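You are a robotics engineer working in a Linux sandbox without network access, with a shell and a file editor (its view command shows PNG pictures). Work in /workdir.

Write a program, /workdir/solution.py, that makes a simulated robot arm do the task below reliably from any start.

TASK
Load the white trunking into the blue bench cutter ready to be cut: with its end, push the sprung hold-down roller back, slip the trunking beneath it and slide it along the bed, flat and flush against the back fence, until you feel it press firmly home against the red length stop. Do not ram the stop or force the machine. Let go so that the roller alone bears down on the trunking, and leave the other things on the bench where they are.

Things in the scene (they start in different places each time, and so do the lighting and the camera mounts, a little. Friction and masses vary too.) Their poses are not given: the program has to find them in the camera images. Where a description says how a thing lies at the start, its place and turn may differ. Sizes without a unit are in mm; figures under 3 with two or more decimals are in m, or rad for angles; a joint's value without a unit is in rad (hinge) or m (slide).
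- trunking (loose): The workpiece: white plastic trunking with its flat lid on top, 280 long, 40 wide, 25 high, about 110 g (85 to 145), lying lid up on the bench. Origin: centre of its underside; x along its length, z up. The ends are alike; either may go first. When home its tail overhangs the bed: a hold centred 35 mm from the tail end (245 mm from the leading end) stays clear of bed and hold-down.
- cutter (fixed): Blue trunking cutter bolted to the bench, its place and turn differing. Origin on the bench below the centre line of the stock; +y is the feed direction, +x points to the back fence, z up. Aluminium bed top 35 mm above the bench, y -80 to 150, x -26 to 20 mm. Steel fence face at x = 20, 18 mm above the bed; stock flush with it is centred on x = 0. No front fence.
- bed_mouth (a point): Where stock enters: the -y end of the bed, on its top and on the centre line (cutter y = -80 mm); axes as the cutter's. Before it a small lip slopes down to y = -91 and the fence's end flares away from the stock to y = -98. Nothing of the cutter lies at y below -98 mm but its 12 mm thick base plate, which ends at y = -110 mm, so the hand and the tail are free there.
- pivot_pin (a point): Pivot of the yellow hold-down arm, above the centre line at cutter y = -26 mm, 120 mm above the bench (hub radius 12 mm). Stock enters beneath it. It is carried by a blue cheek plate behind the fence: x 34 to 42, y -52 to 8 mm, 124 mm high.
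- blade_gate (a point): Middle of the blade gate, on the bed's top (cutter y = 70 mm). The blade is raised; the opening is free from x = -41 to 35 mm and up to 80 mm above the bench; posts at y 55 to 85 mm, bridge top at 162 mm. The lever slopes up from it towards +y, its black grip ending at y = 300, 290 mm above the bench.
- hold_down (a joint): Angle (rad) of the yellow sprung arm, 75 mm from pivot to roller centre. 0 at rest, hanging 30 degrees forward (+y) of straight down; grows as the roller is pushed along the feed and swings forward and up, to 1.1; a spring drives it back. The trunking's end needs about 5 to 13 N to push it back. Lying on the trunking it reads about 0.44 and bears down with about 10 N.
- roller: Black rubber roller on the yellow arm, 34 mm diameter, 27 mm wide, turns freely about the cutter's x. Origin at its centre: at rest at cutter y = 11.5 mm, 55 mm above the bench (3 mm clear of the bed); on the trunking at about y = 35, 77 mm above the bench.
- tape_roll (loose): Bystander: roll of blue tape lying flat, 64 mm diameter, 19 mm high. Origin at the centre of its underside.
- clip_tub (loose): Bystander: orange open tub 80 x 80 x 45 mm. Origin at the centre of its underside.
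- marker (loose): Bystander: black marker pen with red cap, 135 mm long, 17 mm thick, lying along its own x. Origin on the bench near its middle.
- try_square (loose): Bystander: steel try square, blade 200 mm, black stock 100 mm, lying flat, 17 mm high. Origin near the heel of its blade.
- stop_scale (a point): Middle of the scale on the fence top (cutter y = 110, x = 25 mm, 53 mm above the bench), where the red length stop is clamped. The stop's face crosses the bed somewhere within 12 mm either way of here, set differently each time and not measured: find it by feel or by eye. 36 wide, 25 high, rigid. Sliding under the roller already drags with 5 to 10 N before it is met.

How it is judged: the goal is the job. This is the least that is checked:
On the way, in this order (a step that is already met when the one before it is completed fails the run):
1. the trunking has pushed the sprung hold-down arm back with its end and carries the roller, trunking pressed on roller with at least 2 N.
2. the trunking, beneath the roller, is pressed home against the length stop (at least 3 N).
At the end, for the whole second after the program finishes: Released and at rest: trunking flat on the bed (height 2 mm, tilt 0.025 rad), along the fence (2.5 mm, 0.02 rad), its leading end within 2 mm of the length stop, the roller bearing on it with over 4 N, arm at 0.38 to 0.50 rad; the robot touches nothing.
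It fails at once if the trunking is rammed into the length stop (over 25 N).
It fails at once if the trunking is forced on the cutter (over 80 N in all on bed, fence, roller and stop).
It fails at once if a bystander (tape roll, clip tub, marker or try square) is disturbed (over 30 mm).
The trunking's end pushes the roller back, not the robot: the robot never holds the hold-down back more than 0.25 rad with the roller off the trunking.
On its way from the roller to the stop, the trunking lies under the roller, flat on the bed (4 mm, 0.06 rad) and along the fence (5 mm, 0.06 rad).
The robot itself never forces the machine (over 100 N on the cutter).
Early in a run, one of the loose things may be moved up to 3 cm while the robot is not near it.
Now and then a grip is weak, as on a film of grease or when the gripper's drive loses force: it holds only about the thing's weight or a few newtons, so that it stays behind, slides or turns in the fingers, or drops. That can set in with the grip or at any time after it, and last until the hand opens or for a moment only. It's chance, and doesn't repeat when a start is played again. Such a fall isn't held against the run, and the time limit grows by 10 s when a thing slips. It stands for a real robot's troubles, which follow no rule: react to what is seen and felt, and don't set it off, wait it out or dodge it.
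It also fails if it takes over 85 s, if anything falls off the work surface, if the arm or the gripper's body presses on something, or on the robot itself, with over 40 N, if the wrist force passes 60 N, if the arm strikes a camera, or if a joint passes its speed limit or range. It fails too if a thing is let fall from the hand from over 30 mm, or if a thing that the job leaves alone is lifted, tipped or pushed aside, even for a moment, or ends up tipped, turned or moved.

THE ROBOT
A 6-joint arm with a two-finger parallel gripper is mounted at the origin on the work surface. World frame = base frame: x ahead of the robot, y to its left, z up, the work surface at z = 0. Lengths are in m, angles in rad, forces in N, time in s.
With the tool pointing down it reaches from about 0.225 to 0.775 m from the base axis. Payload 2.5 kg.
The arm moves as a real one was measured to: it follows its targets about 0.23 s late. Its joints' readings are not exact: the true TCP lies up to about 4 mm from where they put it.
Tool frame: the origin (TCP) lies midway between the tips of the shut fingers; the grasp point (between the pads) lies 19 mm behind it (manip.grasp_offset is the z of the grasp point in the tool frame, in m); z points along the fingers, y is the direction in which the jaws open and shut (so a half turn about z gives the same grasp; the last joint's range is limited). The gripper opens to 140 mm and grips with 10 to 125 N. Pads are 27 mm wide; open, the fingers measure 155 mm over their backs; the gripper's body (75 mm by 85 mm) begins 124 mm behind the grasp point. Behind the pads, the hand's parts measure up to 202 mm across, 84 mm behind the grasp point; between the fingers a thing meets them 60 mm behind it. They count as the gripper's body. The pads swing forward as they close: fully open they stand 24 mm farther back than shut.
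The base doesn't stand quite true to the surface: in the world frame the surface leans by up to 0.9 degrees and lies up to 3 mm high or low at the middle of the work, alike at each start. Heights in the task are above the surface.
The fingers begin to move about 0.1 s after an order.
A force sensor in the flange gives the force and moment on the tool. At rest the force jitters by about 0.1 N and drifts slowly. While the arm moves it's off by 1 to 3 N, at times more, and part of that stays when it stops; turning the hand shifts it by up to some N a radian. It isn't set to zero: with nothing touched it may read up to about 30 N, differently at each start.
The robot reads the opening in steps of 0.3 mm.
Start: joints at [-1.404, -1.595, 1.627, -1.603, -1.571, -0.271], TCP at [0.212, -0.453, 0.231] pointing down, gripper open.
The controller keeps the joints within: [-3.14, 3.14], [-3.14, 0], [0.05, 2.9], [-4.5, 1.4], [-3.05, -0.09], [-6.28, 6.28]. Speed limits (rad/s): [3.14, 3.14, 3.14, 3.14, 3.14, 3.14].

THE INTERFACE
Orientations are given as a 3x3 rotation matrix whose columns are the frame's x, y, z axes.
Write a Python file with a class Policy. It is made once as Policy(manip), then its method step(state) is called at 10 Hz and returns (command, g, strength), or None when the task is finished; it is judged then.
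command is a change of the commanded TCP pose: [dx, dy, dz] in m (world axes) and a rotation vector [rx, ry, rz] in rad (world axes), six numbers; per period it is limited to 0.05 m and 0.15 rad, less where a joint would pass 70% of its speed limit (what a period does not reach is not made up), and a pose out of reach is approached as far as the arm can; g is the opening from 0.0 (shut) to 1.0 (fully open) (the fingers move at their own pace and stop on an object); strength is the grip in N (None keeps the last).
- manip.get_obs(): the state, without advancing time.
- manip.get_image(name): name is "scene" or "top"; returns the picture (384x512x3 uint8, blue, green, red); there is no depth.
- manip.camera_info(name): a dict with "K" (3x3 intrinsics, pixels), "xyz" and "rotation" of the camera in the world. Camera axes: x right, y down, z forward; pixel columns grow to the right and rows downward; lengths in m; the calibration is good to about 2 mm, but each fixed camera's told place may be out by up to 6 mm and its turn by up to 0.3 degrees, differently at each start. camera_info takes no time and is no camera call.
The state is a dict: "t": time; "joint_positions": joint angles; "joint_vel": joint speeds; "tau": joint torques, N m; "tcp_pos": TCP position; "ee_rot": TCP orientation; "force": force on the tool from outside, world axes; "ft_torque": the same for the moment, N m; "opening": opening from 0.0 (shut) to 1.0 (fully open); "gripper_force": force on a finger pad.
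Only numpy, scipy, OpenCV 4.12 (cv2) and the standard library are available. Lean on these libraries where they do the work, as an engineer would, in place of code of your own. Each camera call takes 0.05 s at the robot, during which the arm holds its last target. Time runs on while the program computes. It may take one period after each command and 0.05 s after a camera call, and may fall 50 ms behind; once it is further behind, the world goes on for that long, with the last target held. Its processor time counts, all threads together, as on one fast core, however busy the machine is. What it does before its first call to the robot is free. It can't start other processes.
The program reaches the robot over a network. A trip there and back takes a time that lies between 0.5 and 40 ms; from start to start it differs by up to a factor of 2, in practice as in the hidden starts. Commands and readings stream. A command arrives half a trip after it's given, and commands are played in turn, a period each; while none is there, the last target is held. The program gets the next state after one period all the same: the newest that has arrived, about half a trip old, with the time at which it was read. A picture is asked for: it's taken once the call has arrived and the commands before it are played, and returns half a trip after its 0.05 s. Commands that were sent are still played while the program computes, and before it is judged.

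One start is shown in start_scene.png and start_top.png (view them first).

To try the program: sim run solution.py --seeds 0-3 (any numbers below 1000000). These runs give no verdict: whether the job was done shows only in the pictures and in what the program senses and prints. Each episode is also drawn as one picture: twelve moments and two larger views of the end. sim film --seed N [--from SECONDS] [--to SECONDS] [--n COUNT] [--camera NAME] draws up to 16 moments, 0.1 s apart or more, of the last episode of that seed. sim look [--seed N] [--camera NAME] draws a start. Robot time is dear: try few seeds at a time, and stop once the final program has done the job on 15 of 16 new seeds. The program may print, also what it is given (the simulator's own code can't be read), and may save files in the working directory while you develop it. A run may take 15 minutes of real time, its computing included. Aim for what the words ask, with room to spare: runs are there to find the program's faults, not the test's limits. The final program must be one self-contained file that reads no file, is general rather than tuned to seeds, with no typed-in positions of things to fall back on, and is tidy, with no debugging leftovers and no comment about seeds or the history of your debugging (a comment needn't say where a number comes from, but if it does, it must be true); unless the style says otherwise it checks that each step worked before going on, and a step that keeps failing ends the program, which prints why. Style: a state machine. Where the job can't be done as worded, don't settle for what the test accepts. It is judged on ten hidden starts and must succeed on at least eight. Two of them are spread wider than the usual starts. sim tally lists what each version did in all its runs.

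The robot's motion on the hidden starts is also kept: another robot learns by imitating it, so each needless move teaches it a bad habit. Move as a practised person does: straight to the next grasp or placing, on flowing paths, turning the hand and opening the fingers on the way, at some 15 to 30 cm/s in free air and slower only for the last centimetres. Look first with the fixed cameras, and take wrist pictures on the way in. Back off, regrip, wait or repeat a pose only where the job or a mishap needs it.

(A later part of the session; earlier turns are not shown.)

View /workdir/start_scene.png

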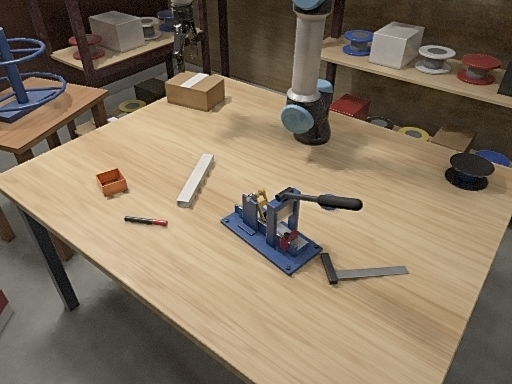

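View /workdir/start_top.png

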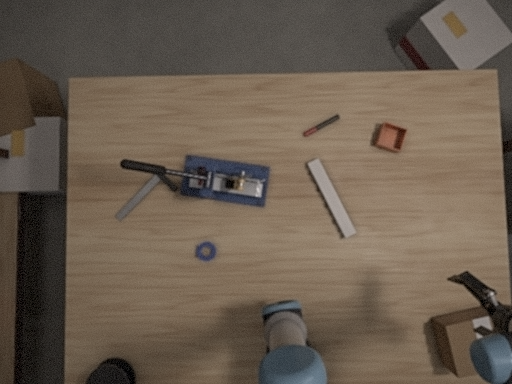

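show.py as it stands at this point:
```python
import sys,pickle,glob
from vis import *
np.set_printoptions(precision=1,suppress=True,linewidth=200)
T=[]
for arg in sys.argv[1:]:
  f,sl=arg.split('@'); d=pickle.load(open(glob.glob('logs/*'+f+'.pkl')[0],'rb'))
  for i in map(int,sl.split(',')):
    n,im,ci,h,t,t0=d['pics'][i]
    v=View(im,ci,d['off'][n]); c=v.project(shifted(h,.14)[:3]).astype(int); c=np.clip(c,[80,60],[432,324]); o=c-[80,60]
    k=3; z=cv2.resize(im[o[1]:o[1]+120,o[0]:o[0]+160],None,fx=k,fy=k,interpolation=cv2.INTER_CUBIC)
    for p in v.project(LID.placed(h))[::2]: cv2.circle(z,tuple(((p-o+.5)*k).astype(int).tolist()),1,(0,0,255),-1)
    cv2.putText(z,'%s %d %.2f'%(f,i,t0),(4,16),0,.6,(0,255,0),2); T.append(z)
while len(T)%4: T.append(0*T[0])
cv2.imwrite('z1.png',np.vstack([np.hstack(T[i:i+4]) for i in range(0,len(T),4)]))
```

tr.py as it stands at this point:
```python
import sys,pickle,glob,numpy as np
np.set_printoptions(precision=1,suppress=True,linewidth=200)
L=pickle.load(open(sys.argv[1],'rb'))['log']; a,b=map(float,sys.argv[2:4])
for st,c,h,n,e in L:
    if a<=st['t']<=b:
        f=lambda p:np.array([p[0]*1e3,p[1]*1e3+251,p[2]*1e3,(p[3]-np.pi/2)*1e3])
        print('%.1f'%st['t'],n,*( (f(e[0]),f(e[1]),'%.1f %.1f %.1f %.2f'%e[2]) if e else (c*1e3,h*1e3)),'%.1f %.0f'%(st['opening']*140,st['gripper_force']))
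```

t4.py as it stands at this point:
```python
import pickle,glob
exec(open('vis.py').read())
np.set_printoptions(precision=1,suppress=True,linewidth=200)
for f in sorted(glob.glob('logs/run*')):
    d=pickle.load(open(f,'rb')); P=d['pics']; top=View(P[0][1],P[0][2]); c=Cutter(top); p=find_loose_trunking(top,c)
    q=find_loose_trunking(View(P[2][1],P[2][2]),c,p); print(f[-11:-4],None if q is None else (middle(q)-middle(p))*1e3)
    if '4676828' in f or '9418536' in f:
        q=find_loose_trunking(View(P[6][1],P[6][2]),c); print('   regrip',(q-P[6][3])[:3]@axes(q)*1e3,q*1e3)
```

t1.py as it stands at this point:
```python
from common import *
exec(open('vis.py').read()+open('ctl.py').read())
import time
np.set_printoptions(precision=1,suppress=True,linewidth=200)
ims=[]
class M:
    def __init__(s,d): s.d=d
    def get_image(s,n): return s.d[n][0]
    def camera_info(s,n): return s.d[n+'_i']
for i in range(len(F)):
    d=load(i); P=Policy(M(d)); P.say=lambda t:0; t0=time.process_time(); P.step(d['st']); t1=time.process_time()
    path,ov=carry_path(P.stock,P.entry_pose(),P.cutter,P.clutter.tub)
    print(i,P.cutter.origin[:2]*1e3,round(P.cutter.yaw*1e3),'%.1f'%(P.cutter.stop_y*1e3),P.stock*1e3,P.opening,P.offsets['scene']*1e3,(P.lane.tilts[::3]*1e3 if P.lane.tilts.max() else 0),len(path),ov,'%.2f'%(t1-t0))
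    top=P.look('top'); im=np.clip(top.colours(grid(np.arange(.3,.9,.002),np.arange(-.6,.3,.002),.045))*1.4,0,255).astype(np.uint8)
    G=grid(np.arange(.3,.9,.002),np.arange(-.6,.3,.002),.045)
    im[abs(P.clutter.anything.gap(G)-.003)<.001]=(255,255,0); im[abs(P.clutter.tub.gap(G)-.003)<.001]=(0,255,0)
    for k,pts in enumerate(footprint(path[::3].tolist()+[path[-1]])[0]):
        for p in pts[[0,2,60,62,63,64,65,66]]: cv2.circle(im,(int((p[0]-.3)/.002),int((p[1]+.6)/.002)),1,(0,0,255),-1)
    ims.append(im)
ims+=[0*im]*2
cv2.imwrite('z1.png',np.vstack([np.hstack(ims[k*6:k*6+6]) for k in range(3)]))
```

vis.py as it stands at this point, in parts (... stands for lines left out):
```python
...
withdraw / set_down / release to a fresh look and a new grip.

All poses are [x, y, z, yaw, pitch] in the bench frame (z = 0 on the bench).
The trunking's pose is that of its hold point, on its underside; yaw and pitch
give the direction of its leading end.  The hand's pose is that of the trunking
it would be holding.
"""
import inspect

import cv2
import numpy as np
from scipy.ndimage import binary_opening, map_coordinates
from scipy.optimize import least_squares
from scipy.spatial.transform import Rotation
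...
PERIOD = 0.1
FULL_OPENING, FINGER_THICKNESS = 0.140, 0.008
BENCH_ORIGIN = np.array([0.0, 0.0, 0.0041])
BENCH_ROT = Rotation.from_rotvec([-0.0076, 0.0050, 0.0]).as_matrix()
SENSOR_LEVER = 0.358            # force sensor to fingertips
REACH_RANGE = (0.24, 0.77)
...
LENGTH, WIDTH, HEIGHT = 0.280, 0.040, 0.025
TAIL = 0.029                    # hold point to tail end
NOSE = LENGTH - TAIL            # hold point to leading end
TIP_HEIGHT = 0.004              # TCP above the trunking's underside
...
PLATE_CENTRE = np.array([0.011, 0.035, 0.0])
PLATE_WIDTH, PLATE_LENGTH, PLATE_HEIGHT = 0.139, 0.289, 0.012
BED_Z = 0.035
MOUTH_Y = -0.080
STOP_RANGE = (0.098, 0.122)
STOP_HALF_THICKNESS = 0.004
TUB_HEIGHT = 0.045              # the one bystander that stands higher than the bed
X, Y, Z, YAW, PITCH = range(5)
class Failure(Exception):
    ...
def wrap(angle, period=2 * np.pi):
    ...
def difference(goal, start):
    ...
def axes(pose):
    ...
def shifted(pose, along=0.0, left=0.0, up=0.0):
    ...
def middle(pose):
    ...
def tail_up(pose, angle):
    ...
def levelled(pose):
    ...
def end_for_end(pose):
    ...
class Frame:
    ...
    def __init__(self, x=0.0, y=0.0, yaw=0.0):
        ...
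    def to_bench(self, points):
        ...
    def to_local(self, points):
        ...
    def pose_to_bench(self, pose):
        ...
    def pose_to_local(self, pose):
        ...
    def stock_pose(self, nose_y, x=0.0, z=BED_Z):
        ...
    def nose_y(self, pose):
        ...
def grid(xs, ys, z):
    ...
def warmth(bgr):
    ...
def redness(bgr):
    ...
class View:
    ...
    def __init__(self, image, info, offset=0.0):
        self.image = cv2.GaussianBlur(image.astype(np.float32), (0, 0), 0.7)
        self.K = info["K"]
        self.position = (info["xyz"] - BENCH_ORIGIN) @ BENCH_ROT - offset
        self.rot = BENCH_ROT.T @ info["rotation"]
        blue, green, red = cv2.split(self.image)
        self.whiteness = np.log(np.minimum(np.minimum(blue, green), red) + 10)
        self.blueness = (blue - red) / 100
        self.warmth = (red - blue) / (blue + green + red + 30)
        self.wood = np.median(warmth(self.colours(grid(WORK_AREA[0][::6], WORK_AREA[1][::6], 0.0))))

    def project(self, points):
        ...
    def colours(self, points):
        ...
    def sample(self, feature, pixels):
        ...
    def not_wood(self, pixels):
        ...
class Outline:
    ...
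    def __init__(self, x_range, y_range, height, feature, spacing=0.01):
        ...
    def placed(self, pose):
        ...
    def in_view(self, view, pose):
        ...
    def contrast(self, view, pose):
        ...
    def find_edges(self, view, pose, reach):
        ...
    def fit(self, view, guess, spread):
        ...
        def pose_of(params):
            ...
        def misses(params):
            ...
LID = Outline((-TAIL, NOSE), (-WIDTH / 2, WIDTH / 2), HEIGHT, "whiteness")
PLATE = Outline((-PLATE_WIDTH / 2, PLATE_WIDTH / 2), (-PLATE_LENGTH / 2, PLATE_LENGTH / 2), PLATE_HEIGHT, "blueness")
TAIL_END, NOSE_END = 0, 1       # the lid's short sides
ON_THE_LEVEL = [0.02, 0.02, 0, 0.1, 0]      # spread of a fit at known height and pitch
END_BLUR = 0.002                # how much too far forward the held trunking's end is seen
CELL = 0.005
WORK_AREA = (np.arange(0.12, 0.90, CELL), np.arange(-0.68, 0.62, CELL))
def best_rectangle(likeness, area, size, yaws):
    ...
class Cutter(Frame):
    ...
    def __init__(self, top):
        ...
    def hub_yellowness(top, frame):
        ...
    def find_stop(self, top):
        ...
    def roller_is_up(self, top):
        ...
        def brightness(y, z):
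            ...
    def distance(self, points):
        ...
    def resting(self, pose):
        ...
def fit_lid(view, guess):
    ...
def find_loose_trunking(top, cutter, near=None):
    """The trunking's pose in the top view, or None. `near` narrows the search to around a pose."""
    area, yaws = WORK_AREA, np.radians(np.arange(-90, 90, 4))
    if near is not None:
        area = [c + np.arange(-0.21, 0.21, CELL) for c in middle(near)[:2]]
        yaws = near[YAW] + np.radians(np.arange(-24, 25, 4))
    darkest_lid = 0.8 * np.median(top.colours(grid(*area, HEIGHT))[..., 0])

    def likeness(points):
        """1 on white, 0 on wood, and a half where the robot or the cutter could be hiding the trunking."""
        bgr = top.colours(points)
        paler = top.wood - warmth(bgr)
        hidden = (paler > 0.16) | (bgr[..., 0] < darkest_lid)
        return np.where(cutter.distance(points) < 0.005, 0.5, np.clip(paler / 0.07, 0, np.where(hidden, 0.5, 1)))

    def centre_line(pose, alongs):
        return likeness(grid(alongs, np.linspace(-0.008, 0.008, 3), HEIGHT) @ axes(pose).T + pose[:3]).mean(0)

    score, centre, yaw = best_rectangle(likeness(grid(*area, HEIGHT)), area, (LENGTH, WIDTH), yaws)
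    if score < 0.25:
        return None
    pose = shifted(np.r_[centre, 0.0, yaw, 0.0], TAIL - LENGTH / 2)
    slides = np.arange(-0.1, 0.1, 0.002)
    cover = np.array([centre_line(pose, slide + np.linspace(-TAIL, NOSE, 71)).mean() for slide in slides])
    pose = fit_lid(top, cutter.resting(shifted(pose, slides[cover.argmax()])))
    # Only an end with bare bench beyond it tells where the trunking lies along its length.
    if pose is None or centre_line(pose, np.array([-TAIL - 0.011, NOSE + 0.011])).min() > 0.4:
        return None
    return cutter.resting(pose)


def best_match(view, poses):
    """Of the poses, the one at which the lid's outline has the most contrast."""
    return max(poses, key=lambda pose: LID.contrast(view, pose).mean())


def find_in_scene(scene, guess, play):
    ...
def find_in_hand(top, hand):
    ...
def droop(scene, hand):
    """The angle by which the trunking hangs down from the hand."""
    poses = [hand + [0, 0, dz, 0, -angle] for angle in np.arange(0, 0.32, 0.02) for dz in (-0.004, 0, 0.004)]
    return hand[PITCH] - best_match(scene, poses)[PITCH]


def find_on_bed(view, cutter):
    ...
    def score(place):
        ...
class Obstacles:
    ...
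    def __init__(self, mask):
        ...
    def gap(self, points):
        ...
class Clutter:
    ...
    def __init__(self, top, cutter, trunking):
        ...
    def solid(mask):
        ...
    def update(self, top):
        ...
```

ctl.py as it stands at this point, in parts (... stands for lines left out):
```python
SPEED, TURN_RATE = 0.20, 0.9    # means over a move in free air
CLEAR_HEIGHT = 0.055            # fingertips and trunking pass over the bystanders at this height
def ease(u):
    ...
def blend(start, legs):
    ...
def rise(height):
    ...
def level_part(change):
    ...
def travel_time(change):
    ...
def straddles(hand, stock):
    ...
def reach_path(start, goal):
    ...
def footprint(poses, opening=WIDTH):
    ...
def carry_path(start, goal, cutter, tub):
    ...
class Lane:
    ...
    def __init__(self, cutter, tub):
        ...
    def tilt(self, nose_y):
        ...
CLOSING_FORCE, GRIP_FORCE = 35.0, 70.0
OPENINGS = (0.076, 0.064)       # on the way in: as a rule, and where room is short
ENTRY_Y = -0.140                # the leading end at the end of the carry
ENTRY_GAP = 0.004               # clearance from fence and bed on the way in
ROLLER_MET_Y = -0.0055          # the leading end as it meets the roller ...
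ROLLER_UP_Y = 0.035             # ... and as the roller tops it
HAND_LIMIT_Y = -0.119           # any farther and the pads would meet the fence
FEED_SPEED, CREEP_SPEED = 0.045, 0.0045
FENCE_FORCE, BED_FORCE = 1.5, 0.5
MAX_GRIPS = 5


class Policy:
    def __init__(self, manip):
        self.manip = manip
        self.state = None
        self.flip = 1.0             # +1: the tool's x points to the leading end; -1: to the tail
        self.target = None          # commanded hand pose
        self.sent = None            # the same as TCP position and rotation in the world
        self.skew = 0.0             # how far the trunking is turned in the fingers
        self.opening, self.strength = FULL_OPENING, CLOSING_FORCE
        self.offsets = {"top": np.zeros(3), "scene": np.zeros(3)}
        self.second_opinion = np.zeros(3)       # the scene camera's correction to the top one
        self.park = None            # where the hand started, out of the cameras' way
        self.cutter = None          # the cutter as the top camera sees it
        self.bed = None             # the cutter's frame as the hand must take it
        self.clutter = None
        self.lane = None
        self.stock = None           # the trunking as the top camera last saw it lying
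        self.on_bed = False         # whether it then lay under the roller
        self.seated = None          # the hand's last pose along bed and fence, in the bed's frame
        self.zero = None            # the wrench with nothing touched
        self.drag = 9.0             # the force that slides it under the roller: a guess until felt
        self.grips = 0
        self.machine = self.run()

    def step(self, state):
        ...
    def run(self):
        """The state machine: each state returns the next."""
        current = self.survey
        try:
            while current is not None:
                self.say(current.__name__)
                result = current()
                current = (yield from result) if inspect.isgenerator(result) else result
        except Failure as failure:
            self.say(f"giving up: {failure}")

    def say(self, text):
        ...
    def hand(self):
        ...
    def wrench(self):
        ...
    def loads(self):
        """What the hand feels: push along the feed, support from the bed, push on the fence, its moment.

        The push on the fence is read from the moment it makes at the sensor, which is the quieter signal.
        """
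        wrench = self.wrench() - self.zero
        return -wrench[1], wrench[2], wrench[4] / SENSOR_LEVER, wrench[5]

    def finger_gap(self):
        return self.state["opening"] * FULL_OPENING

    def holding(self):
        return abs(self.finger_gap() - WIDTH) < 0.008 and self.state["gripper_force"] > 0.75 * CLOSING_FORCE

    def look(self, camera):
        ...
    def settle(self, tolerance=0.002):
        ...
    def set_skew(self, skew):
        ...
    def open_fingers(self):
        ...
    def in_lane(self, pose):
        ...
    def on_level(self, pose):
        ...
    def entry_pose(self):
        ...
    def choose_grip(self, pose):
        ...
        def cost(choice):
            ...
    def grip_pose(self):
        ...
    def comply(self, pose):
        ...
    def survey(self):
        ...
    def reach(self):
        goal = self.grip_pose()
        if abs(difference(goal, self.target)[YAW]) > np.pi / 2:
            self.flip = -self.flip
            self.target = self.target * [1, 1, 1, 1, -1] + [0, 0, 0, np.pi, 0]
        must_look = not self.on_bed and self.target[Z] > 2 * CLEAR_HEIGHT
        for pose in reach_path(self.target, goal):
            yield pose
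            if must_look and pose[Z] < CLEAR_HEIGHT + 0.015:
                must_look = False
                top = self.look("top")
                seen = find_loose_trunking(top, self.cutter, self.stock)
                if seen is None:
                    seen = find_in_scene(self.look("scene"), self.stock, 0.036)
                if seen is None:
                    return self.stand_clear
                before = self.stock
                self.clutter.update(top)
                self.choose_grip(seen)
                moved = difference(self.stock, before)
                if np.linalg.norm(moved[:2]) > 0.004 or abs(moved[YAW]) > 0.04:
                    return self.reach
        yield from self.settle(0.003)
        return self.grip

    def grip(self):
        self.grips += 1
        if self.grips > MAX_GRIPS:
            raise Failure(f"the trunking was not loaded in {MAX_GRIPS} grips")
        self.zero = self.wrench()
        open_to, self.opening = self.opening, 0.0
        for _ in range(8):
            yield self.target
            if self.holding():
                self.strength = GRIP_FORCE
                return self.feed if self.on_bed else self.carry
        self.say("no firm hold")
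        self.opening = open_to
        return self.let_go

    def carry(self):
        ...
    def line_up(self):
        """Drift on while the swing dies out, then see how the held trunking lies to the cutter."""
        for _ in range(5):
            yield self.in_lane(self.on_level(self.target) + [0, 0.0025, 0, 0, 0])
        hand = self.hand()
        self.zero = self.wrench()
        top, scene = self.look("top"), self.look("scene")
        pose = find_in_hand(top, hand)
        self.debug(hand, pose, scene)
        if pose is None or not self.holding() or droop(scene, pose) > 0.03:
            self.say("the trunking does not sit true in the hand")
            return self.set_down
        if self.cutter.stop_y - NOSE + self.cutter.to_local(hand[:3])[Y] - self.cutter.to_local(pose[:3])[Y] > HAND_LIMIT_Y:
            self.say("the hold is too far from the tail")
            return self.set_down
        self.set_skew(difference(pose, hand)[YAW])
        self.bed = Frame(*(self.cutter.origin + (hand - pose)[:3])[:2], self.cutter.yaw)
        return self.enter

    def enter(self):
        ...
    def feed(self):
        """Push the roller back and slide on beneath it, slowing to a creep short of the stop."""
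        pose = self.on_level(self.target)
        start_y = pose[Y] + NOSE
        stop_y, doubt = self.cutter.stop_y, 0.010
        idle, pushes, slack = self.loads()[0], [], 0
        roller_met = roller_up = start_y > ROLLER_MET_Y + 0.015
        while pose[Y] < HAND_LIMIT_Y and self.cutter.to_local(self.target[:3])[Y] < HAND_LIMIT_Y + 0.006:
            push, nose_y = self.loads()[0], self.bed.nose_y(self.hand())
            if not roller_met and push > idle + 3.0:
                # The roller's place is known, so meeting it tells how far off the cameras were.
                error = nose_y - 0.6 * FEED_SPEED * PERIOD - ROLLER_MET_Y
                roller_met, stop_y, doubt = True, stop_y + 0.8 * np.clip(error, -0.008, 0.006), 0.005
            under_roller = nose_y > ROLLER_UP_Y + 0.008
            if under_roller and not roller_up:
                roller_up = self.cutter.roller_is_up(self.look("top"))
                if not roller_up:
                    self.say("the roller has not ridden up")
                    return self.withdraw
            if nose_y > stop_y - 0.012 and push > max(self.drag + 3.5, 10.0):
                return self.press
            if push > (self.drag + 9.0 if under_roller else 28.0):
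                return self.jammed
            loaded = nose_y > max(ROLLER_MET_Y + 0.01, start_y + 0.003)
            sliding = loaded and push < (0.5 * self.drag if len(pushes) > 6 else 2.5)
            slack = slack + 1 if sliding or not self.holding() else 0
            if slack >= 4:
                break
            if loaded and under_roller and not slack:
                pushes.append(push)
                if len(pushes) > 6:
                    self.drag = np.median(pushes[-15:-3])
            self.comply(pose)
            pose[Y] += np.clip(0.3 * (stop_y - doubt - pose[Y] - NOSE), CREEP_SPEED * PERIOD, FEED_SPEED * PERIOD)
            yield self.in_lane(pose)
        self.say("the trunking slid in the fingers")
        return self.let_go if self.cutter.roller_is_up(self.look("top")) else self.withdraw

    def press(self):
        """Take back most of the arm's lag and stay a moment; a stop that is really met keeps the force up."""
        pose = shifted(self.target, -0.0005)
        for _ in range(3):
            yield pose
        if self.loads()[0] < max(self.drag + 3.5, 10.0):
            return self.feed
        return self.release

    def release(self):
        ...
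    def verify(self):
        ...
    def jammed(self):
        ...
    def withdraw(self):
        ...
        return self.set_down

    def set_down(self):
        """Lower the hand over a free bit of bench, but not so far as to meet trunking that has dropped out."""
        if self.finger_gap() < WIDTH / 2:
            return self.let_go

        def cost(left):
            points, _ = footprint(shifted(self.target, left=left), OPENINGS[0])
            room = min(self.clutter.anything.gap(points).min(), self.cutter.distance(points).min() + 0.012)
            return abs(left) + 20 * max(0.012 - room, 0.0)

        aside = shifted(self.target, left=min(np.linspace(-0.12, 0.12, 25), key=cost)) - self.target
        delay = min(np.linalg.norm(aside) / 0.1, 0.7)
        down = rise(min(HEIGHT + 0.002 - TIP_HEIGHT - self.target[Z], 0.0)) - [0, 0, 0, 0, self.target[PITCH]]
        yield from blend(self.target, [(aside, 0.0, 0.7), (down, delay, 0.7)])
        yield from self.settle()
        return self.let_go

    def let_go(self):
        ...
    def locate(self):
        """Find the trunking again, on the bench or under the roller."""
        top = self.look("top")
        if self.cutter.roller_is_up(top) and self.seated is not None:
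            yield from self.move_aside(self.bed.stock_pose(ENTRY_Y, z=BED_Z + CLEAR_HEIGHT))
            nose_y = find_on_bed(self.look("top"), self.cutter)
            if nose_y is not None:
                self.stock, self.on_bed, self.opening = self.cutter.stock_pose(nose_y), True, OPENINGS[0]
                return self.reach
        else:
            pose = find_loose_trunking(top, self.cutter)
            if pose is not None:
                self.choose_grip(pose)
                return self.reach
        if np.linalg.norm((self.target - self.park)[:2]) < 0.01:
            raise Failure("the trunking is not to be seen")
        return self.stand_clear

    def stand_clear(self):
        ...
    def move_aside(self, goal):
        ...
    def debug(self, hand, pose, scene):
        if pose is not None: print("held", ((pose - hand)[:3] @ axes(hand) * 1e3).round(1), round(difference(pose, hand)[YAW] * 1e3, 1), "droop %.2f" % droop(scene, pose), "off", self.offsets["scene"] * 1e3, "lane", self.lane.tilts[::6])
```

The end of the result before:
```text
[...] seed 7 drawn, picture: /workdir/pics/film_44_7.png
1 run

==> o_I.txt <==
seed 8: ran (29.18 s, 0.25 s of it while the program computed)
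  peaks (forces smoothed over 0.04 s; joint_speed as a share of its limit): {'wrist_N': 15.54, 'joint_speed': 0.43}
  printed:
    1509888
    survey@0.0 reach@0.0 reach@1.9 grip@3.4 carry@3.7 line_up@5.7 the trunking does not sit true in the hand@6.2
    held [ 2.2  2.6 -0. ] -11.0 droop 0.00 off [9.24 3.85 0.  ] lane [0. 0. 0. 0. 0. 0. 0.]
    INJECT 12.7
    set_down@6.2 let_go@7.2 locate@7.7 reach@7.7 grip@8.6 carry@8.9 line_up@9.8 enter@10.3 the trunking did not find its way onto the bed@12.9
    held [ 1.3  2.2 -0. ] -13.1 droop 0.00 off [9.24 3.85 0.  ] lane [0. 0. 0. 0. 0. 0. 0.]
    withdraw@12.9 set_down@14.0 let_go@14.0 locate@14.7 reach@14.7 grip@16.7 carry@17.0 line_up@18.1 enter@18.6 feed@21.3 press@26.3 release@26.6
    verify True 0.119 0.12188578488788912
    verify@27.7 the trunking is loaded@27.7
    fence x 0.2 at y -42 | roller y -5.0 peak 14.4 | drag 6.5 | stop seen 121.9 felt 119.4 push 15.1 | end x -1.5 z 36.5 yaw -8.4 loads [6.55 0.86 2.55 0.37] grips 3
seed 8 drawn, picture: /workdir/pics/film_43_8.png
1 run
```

```bash
cd /workdir; python3 show.py 6892253@6,7,9,10,11,12 1509888@2,3,4,5,6,10; python3 tr.py logs/*1509888.pkl 3.4 6.3 | cut -c1-130;python3 tr.py logs/*6892253.pkl 17.9 19.9; python3 tr.py logs/*6892253.pkl 6.5 9.9
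```

View /workdir/z1.png

```text
3.5 grip [  48.9 -256.     0.  1368.9] [  48.8 -255.9    1.2 1368.9] -0.3 0.6 0.0 0.00 75.9 0
3.6 grip [  48.9 -256.     0.  1368.9] [  48.9 -256.     0.5 1368.9] -0.1 0.9 -0.0 0.01 62.0 0
3.7 carry [  48.9 -256.     2.9 1368.9] [  49.  -255.9    0.3 1368.9] -3.8 9.7 2.3 -0.45 38.4 34
3.8 carry [  48.9 -256.    10.1 1368.9] [  49.1 -256.3    0.7 1368.9] -0.3 8.2 0.4 -0.03 36.8 71
3.9 carry [  48.9 -256.    19.5 1368.9] [  49.  -256.1    0.9 1368.9] 0.7 0.0 -0.2 0.04 36.8 70
4.0 carry [  48.7 -255.6   28.9 1364.6] [  48.8 -255.8    3.1 1368.9] -0.7 -0.8 -0.3 -0.01 36.8 70
4.1 carry [  47.4 -252.8   36.1 1331.6] [  48.8 -255.8    8.4 1368.9] -0.7 -1.5 -0.4 0.01 36.8 70
4.2 carry [  45.1 -247.6   39.  1270.1] [  48.8 -255.9   15.9 1367.8] -0.0 -1.1 -0.3 0.00 36.8 70
4.3 carry [  41.8 -240.4   39.  1184.8] [  48.5 -255.2   24.  1358.6] 0.2 -1.2 -0.4 -0.01 36.8 70
4.4 carry [  37.7 -231.5   39.  1080.3] [  47.6 -253.    30.9 1331.8] 0.2 -1.0 -0.3 0.00 36.8 70
4.5 carry [  33.1 -221.5   39.   961.4] [  43.9 -244.9   37.3 1237.8] -0.4 0.2 -0.3 -0.00 36.8 70
4.7 carry [  28.2 -210.5   39.   832.6] [  41.8 -240.5   38.2 1185.5] 0.6 -0.0 -0.4 0.01 36.8 70
4.8 carry [  23.  -199.2   39.   698.6] [  38.8 -233.9   38.6 1107. ] 0.2 -1.5 -0.4 0.01 36.8 70
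4.8 carry [  17.8 -187.8   39.   564.2] [  34.9 -225.3   38.9 1005.8] 0.3 1.4 -0.3 0.02 36.8 70
5.0 carry [  12.8 -176.8   39.   433.9] [  30.4 -215.4   39.   889. ] -0.9 -0.8 -0.4 0.01 36.8 70
5.0 carry [   8.1 -166.5   39.   312.5] [  25.6 -204.7   39.1  763.1] 0.1 0.0 -0.3 0.02 36.8 70
5.2 carry [   3.9 -157.3   39.   204.6] [  20.6 -193.7   39.1  633.3] 1.8 -0.5 -0.3 0.02 36.8 70
5.2 carry [   0.4 -149.7   39.   114.9] [  15.6 -182.8   39.1  505. ] -1.2 -1.6 -0.3 0.03 36.8 70
5.3 carry [  -2.1 -144.1   39.    48. ] [  10.9 -172.4   39.1  383. ] -0.8 -1.0 -0.3 0.05 36.8 70
5.5 carry [  -3.7 -140.7   39.     8.7] [   6.5 -163.    39.1  271.9] -0.9 -0.7 -0.3 0.04 36.8 70
5.5 carry [  -4. -140.   39.    0.] [   2.9 -154.9   39.1  176.6] -1.2 -0.6 -0.2 0.05 36.8 70
5.7 line_up [  -4.  -137.5   39.     0. ] [  -0.1 -148.5   39.   101.6] -1.1 -0.8 -0.2 0.06 36.8 70
5.8 line_up [  -4. -135.   39.    0.] [  -2.  -144.2   39.    51.2] -1.3 -0.9 -0.2 0.04 36.8 70
5.8 line_up [  -4.  -132.5   39.     0. ] [  -3.1 -141.3   39.    23.5] -1.1 0.0 -0.2 0.05 36.8 70
6.0 line_up [  -4. -130.   39.    0.] [  -3.6 -138.8   38.9   10.2] -1.4 -0.0 -0.3 0.06 36.8 70
6.0 line_up [  -4.  -127.5   39.     0. ] [  -3.9 -136.3   38.9    4.4] -0.4 -0.6 -0.3 0.07 36.8 70
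6.2 set_down [  -4.  -127.5   38.1    0. ] [  -4.  -133.8   38.9    1.9] -0.0 0.0 0.0 0.00 36.8 70
18.0 grip [  -7.7 -113.5    1.2   -4.2] [  -7.8 -113.4    2.6   -4.3] -0.0 0.0 0.0 0.00 75.9 0
18.1 grip [  -7.7 -113.5    1.2   -4.2] [  -7.8 -113.4    1.8   -4.2] 0.2 0.4 0.0 -0.00 75.9 0
18.2 grip [  -7.7 -113.5    1.2   -4.2] [  -7.8 -113.4    1.5   -4.2] 0.2 0.0 -0.1 0.00 59.9 0
18.3 carry [  -7.7 -113.5    4.    -4.2] [  -7.4 -113.6    1.6   -4.3] 2.9 3.7 -1.2 0.00 38.4 35
18.4 carry [  -7.7 -113.5   11.    -4.2] [  -7.2 -113.8    1.9   -4.1] -0.2 10.1 0.9 0.06 36.6 70
18.5 carry [  -7.7 -113.5   20.1   -4.2] [  -7.6 -113.5    2.2   -4.3] 0.7 -1.2 -0.3 -0.07 36.6 69
18.6 carry [  -7.6 -114.2   29.2   -4.1] [  -7.9 -113.4    4.7   -4.3] 0.5 -2.2 0.0 0.01 36.6 69
18.7 carry [  -6.9 -119.2   36.2   -3.3] [  -7.9 -113.5   10.    -4.3] -0.0 -2.5 -0.0 0.01 36.6 69
18.8 carry [  -5.9 -126.7   39.    -2.1] [  -7.7 -113.7   17.3   -4.2] 0.1 -2.1 -0.0 0.01 36.6 69
18.9 carry [  -4.8 -134.3   39.    -0.9] [  -7.5 -115.2   25.1   -3.8] -0.3 -1.2 0.0 -0.00 36.6 69
19.0 carry [  -4.1 -139.3   39.    -0.1] [  -6.8 -119.1   31.5   -3.1] -0.4 -1.8 -0.0 0.01 36.6 69
19.1 carry [  -4. -140.   39.    0.] [  -5.5 -128.6   37.1   -1.8] 0.7 -1.7 -0.0 0.01 36.6 69
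19.2 line_up [  -4.  -137.5   39.     0. ] [  -5.  -132.9   38.1   -1.2] 0.5 -0.9 -0.0 0.01 36.6 69
19.4 line_up [  -4. -135.   39.    0.] [  -4.5 -136.4   38.6   -0.7] -0.2 -1.5 -0.1 0.01 36.6 69
19.4 line_up [  -4.  -132.5   39.     0. ] [  -4.3 -137.7   38.8   -0.4] 0.4 -1.7 0.0 0.02 36.6 69
19.6 line_up [  -4. -130.   39.    0.] [  -4.2 -137.1   38.9   -0.2] 0.2 -1.8 0.0 0.01 36.6 69
19.6 line_up [  -4.  -127.5   39.     0. ] [  -4.1 -135.5   38.9   -0.1] 0.1 -1.7 0.0 0.00 36.6 69
19.8 set_down [  -4.  -127.5   38.1    0. ] [  -4.1 -133.3   38.9   -0.1] -0.0 0.0 0.0 0.00 36.6 69
6.5 enter [  -4.  -105.8   39.    -0.1] [  -4.3 -121.1   39.    -2.2] 0.1 -0.0 0.1 -0.00 40.1 1
6.6 enter [  -4.  -101.3   39.    -0.1] [  -4.2 -116.8   39.    -1.2] 0.4 1.3 -0.0 0.01 40.1 1
6.7 enter [ -4.  -96.8  39.   -0. ] [  -4.1 -112.3   39.    -0.7] 1.4 0.2 0.0 0.00 40.1 1
6.8 enter [ -4.  -92.3  39.   -0. ] [  -4.1 -107.8   39.    -0.4] 0.8 0.2 0.0 0.02 40.1 1
6.9 enter [ -4.  -87.8  39.   -0. ] [  -4.  -103.5   39.    -0.3] 2.3 1.0 0.1 -0.02 40.1 1
7.0 enter [ -4.  -83.3  39.   -0. ] [ -4.  -99.   39.   -0.2] 0.7 0.8 0.1 -0.02 40.1 1
7.1 enter [ -3.5 -78.8  39.   -0. ] [ -4.  -94.4  39.   -0.2] 1.2 0.9 0.1 0.00 40.1 1
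7.2 enter [ -3.  -74.3  38.4  -0. ] [ -4.  -89.9  39.   -0.1] 0.7 1.2 0.0 -0.01 39.9 0
7.3 enter [ -2.5 -69.8  37.8  -0. ] [ -3.9 -85.3  39.   -0.1] -0.2 1.2 0.0 0.02 39.9 0
7.4 enter [ -2.  -65.3  37.2  -0. ] [ -3.5 -80.8  38.9  -0. ] -0.1 0.7 0.0 0.00 39.9 0
7.5 enter [ -1.5 -60.8  36.6  -0. ] [ -3.1 -76.3  38.5   0. ] 0.3 1.5 0.1 -0.01 39.9 0
7.6 enter [ -1.  -56.3  36.   -0. ] [ -2.6 -71.8  38.   -0. ] -0.5 0.8 -0.0 0.02 39.9 0
7.7 enter [ -0.5 -51.8  35.4  -0. ] [ -2.2 -67.3  37.4  -0. ] -0.2 0.4 0.0 -0.01 39.9 0
7.8 enter [ -0.  -47.3  35.4  -0. ] [ -1.7 -62.8  36.9  -0. ] 0.4 0.3 0.0 0.01 39.9 0
7.9 enter [  0.5 -42.8  35.4  -0. ] [ -1.2 -58.4  36.3   0. ] -0.1 1.0 0.1 -0.00 39.9 0
8.0 enter [  1.  -38.3  35.4  -0. ] [ -0.7 -53.8  35.8  -0. ] 0.3 1.1 0.1 0.02 39.9 0
8.1 enter [  1.5 -33.8  35.4  -0. ] [ -0.2 -49.3  35.6  -0.1] -0.1 1.0 0.1 0.01 39.9 0
8.2 enter [  2.  -29.3  35.4  -0. ] [  0.3 -44.8  35.5   0. ] 0.9 0.5 0.0 -0.01 39.9 0
8.3 enter [  2.5 -24.9  35.4  -0. ] [  0.8 -40.3  35.4   0. ] 0.2 0.6 0.0 0.01 39.9 0
8.4 enter [  3.  -21.5  35.4  -0. ] [  1.3 -35.9  35.4  -0. ] -0.6 1.1 0.1 0.00 39.9 0
8.5 enter [  3.5 -19.   35.4  -0. ] [  1.8 -31.4  35.4  -0. ] -0.1 1.2 -0.0 0.00 39.9 0
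8.6 enter [  4.  -17.1  35.4  -0. ] [  2.3 -27.2  35.4   0. ] -0.3 0.7 0.1 0.00 39.9 0
8.7 enter [  4.5 -15.7  35.4  -0. ] [  2.8 -23.6  35.4   0. ] -0.1 0.2 0.0 0.02 39.9 0
8.8 enter [  5.  -14.7  35.4  -0. ] [  3.3 -20.7  35.4   0. ] 0.1 0.7 0.1 0.01 39.9 0
8.9 enter [  5.5 -13.9  35.4  -0. ] [  3.8 -18.4  35.4   0.1] 0.1 1.0 0.1 -0.00 39.9 0
9.0 enter [  6.  -13.3  35.4  -0. ] [  4.3 -16.7  35.4   0. ] -0.4 1.4 0.1 0.01 39.9 0
9.1 enter [  6.5 -12.8  35.4  -0. ] [  4.8 -15.4  35.4   0. ] -0.3 0.8 0.1 -0.01 39.9 0
9.2 enter [  7.  -12.5  35.4  -0. ] [  5.3 -14.5  35.4  -0. ] 0.0 1.0 0.1 0.01 39.9 0
9.3 enter [  7.5 -12.3  35.4  -0. ] [  5.8 -13.7  35.4   0. ] 0.2 0.6 0.1 0.01 39.9 0
9.4 enter [  8.  -12.1  35.4  -0. ] [  6.3 -13.2  35.4  -0. ] 0.6 0.8 0.1 0.00 39.9 0
9.5 enter [  8.5 -11.9  35.4  -0. ] [  6.8 -12.7  35.4  -0. ] -0.2 1.0 0.1 0.00 39.9 0
9.6 enter [  9.  -11.8  35.4  -0. ] [  7.3 -12.4  35.4   0.1] -0.6 1.5 0.1 -0.01 39.9 0
9.7 enter [  9.5 -11.7  35.4  -0. ] [  7.8 -12.2  35.4  -0. ] -0.0 1.2 0.1 0.01 39.9 0
9.8 withdraw [  9.3 -16.2  36.3  -0. ] [  8.3 -12.   35.4  -0. ] 0.1 1.2 0.1 -0.01 39.9 0
```

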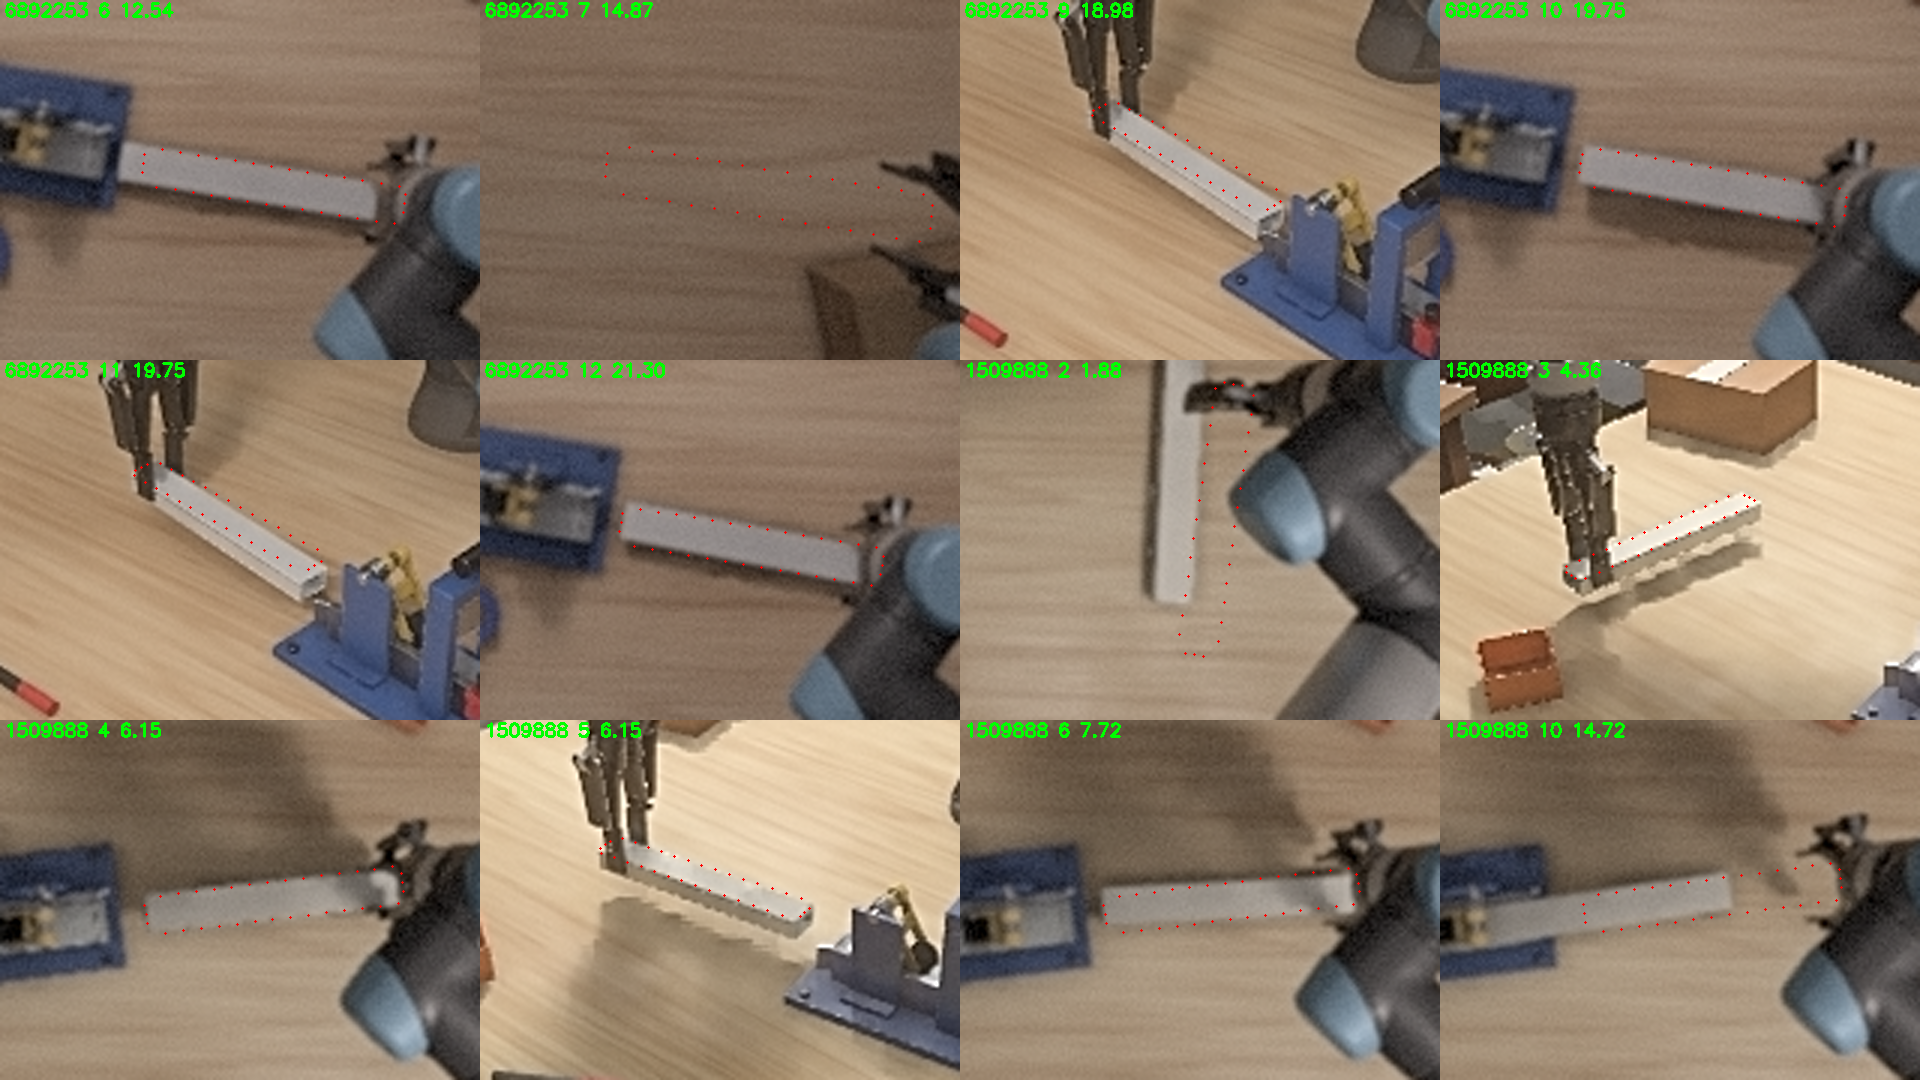

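```bash
cd /workdir; python3 - <<'E'
def rep(s,a,b):
    assert s.count(a)==1,(s.count(a),a); return s.replace(a,b)
s=open('vis.py').read()
s=rep(s,'''        self.whiteness = np.log(np.minimum(np.minimum(blue, green), red) + 10)
        self.blueness = (blue - red) / 100
        self.warmth = (red - blue) / (blue + green + red + 30)
''','''        self.warmth = (red - blue) / (blue + green + red + 30)
        self.whiteness = np.log(np.minimum(np.minimum(blue, green), red) + 10) - 3 * self.warmth.clip(0)
        self.blueness = (blue - red) / 100
''')
s=rep(s,"np.arange(0, 0.32, 0.02)","np.arange(-0.08, 0.3, 0.02)")
s=rep(s,'''    return cutter.resting(pose)

''','''    return cutter.resting(pose)


def check_lean(scene, cutter, pose):
    """An end near an edge of the cutter may be on it or just short of it; the scene view tells which."""
    options = [cutter.resting(shifted(pose, along)) for along in (-0.01, 0.0, 0.01)]
    return best_match(scene, [np.r_[pose[:2], option[Z], pose[YAW], option[PITCH]] for option in options])

''')
open('vis.py','w').write(s)
s=open('ctl.py').read()
s=rep(s,"droop(scene, pose) > 0.03","abs(droop(scene, pose)) > 0.03")
s=rep(s,'''            if pose is not None:
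                self.choose_grip(pose)''','''            if pose is not None:
                self.choose_grip(check_lean(self.look("scene"), self.cutter, pose))''')
s=rep(s,"must_look = not self.on_bed and self.target[Z] > 2 * CLEAR_HEIGHT","must_look = self.visits[self.reach] == 1")
s=rep(s,"pose[Z] < CLEAR_HEIGHT + 0.015","pose[Z] < 0.045")
s=rep(s,'''        def cost(left):
            points, _ = footprint(shifted(self.target, left=left), OPENINGS[0])
            room = min(self.clutter.anything.gap(points).min(), self.cutter.distance(points).min() + 0.012)
            return abs(left) + 20 * max(0.012 - room, 0.0)

        aside = shifted(self.target, left=min(np.linspace(-0.12, 0.12, 25), key=cost)) - self.target
        delay = min(np.linalg.norm(aside) / 0.1, 0.7)
''','''        def cost(move):
            points, _ = footprint(self.target + move, OPENINGS[0])
            room = min(self.clutter.anything.gap(points).min(), self.cutter.distance(points).min() - 0.02)
            return np.linalg.norm(move) + 20 * max(0.012 - room, 0.0)

        aside = min((level_part(shifted(self.target, along, left) - self.target)
                     for along in (0.0, -0.02) for left in np.linspace(-0.12, 0.12, 25)), key=cost)
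        delay = 0.7 if self.clutter.tub.gap(footprint(self.target)[0]).min() < 0.015 else 0.0
''')
s=s.replace("max(self.drag + 3.5, 10.0)","self.home_force()")
s=rep(s,'''    def finger_gap(self):''','''    def home_force(self):
        """The push at which the stop must be bearing."""
        return max(self.drag + 4.0, 10.5)

    def finger_gap(self):''')
s=rep(s,'''        self.grips += 1
        if self.grips > MAX_GRIPS:
            raise Failure(f"the trunking was not loaded in {MAX_GRIPS} grips")
        self.zero''','''        self.zero''')
s=rep(s,"MAX_GRIPS = 5","MAX_VISITS = 7                  # to any one state")
s=rep(s,"        self.grips = 0\n","        self.visits = Counter()\n")
s=rep(s,'''                self.say(current.__name__)
''','''                self.visits[current] += 1
                if self.visits[current] > MAX_VISITS:
                    raise Failure(f"'{current.__name__}' was tried {MAX_VISITS} times and the job is no further")
                self.say(current.__name__)
''')
open('ctl.py','w').write(s)
E
sed -i 's/^import inspect/import inspect\nfrom collections import Counter/' vis.py; sed -i 's/s\.grips/s.visits[s.grip]/' hook.py
cat > t4.py <<'E'
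import pickle,glob
exec(open('vis.py').read())
np.set_printoptions(precision=1,suppress=True,linewidth=200)
for f in sorted(glob.glob('logs/run*'))[5:]:
    d=pickle.load(open(f,'rb')); P=d['pics']; top=View(P[0][1],P[0][2]); c=Cutter(top); p=find_loose_trunking(top,c)
    o=find_in_scene(View(P[1][1],P[1][2]),p,.018); off=middle(o)-middle(p)
    if len(P)<6: continue
    q=find_loose_trunking(View(P[2][1],P[2][2]),c,p); s=f[-11:-4]+' %s %s %.0f'%(off[:2]*1e3,(middle(q)-middle(p))[:2]*1e3,wrap(q[3]-p[3],np.pi)*1e3)
    names={round(l[0]['t'],3):l[3] for l in d['log']}; prev={round(b[0]['t'],3):a[3] for a,b in zip(d['log'],d['log'][1:])}
    for k,(n,im,ci,h,_,t) in enumerate(P):
        if prev.get(round(t,3))=='line_up' and n=='top':
            q=find_in_hand(View(im,ci),h)
            s+=' | None' if q is None else ' | %s %.0f dr %.2f'%(((q-h)[:3]@axes(h))[:2]*1e3,wrap(q[3]-h[3])*1e3,droop(View(P[k+1][1],P[k+1][2],off),q))
        if prev.get(round(t,3))=='carry' and n=='scene': s+=' lift %.2f'%droop(View(im,ci,off),h)
    y=find_on_bed(View(P[-1][1],P[-1][2],off),c)
    print(s,'bed',y and round((y-c.stop_y)*1e3))
E
python3 t4.py; python3 t1.py | cut -c1-100
```

```text
3278302 [-1.3  9.2] [14.9 10.5] -1 lift 0.00 | [ 1.2 -3.3] 7 dr -0.02 bed 2
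6640895 [ 6.1 10.6] [-0.1  0.2] 1 lift -0.02 | [-0.4 -1.8] -15 dr 0.00 bed -1
4676828 [15.5  2.6] [ 0.  -0.1] 0 lift -0.02 | [ 2.3 -0.3] 21 dr 0.02 lift 0.02 | [-25.   -0.4] 8 dr 0.00 bed 1
5441215 [5.2 2.2] [-0.1 -0.4] -1 lift -0.02 | [ 2.5 -2.3] 16 dr 0.02 bed 4
6195725 [-5.3 -5.5] [ 0.3 -0.4] 0 lift -0.02 | [-2.6  3.8] 3 dr 0.02 bed 7
6638437 [-3.1  7.3] [-0.1  0.9] -2 lift 0.02 | [-5.4  0.4] -6 dr 0.02 bed 1
5177153 [ 4.7 -5.1] [ 0.2 -0.2] -2 lift 0.02 | [ 2.4 -2. ] 13 dr 0.00 bed 4
4097181 [9.4 3.9] [15.   2.7] 3 lift 0.00 | [-3.5  1.8] -22 dr 0.00 bed -6
9447950 [-2.8  6.9] [18.5  7.8] -0 lift -0.02 | [-3.  -6.7] 0 dr -0.02 bed -4
1007856 [10.2  8.6] [ 0.9 -1. ] -1 lift 0.02 | [-1.4  2.5] 1 dr -0.02 bed 0
1928000 [ 8.5 -1.7] [-0. -0.] -1 lift 0.00 | [-4.9  5.3] -4 dr 0.00 bed -1
3736952 [9.4 3.9] [15.3  2.7] 2 lift 0.00 | [-3.5  1.9] -24 dr 0.00 bed -6
7883286 [-3.1  7.3] [-0.5  1. ] 3 lift 0.02 | [-4.9  1.4] -7 dr 0.02 lift 0.00 | [-2.4  0. ] -10 dr 0.02 bed 1
8551395 [5.2 2.2] [-0.1 -0.3] -2 lift -0.02 lift -0.04 | [ 2.2 -2.3] 14 dr -0.02 bed 4
2816169 [ 4.7 -5.1] [ 0.1 -0.1] -2 lift 0.26 lift 0.02 | [ 0.9 -1.3] 11 dr 0.00 bed 4
1509888 [9.4 3.9] [14.9  2.8] 2 lift 0.00 | None lift -0.02 | [1.6 2.3] -8 dr -0.02 lift 0.02 | [1. 2.] -11 dr 0.00 bed -6
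6892253 [-3.1  7.3] [0.1 0. ] -3 lift 0.02 | [-5.1  1.3] -7 dr 0.02 lift 0.04 | [-2.6 -0.2] -9 dr 0.06 lift 0.00 | [-3.1  0. ] -13 dr 0.02 bed 0
0 [557.9 236.9] 225 107.2 [ 675.9 -294.4    0.  2425.8    0. ] 0.076 [16.6  1.8  0. ] 0 12 False 0.5
1 [548.4  50.8] -245 117.8 [ 601.2 -372.2    0.  2850.6    0. ] 0.076 [0.3 3.8 0. ] 0 21 False 0.52
2 [598.1 134.9] -205 110.5 [ 533.4 -250.8    0.  2595.3    0. ] 0.076 [-1.3  9.4  0. ] 0 18 False 0.
3 [508.2 224.2] -210 116.9 [ 606.4 -182.4    0.  2627.5    0. ] 0.076 [-5.7 -5.2  0. ] 0 18 False 0.
4 [539.3  79.1] -113 98.1 [ 474.9 -482.3    0.  1060.2    0. ] 0.076 [ 4.7 -5.   0. ] 0 13 False 0.3
5 [600.8  18.6] 41 100.8 [ 549.3 -422.4    0.  2617.7    0. ] 0.076 [ 6.  10.4  0. ] [110.4 101.2  9
6 [522.5 111.9] -62 122.0 [ 394.4 -358.8    0.   957.8    0. ] 0.076 [5.3 2.2 0. ] 0 11 False 0.38
7 [465.5 202.9] -131 106.9 [ 547.3 -468.     0.  1831.6    0. ] 0.076 [-3.1  7.2  0. ] 0 20 False 0.
8 [418.9 132.3] 144 121.9 [ 523.5 -364.     0.  3084.1    0. ] 0.076 [9.2 4.1 0. ] 0 19 False 0.32
9 [476.2 213.2] 136 117.2 [ 439.7 -296.9    0.  1024.5    0. ] 0.076 [-2.8  6.9  0. ] 0 12 False 0.4
10 [576.7  52.6] -120 99.3 [ 621.2 -271.5    0.  2363.5    0. ] 0.076 [-8.3 -1.7  0. ] 0 14 False 0.
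11 [503.6  64.7] -177 111.5 [ 462.1 -416.3    0.  2171.4    0. ] 0.076 [10.1  8.7  0. ] 0 13 False 0
12 [588.6 103.4] -233 103.4 [ 591.4 -419.5    0.  2417.1    0. ] 0.064 [ 8.4 -1.9  0. ] 0 16 False 0
13 [422.9 232.8] -160 107.3 [ 398.  -195.6    0.   196.     0. ] 0.076 [9.1 1.2 0. ] 0 17 False 0.29
14 [619.  212.8] 182 112.8 [ 597.   -62.3    0.  4720.3   -0. ] 0.076 [5.4 8.8 0. ] 0 37 False 0.28
15 [485.4 117.6] -225 114.0 [ 452.9 -301.2    0.  2028.5    0. ] 0.076 [ 5.7 13.6  0. ] 0 12 False 0
```

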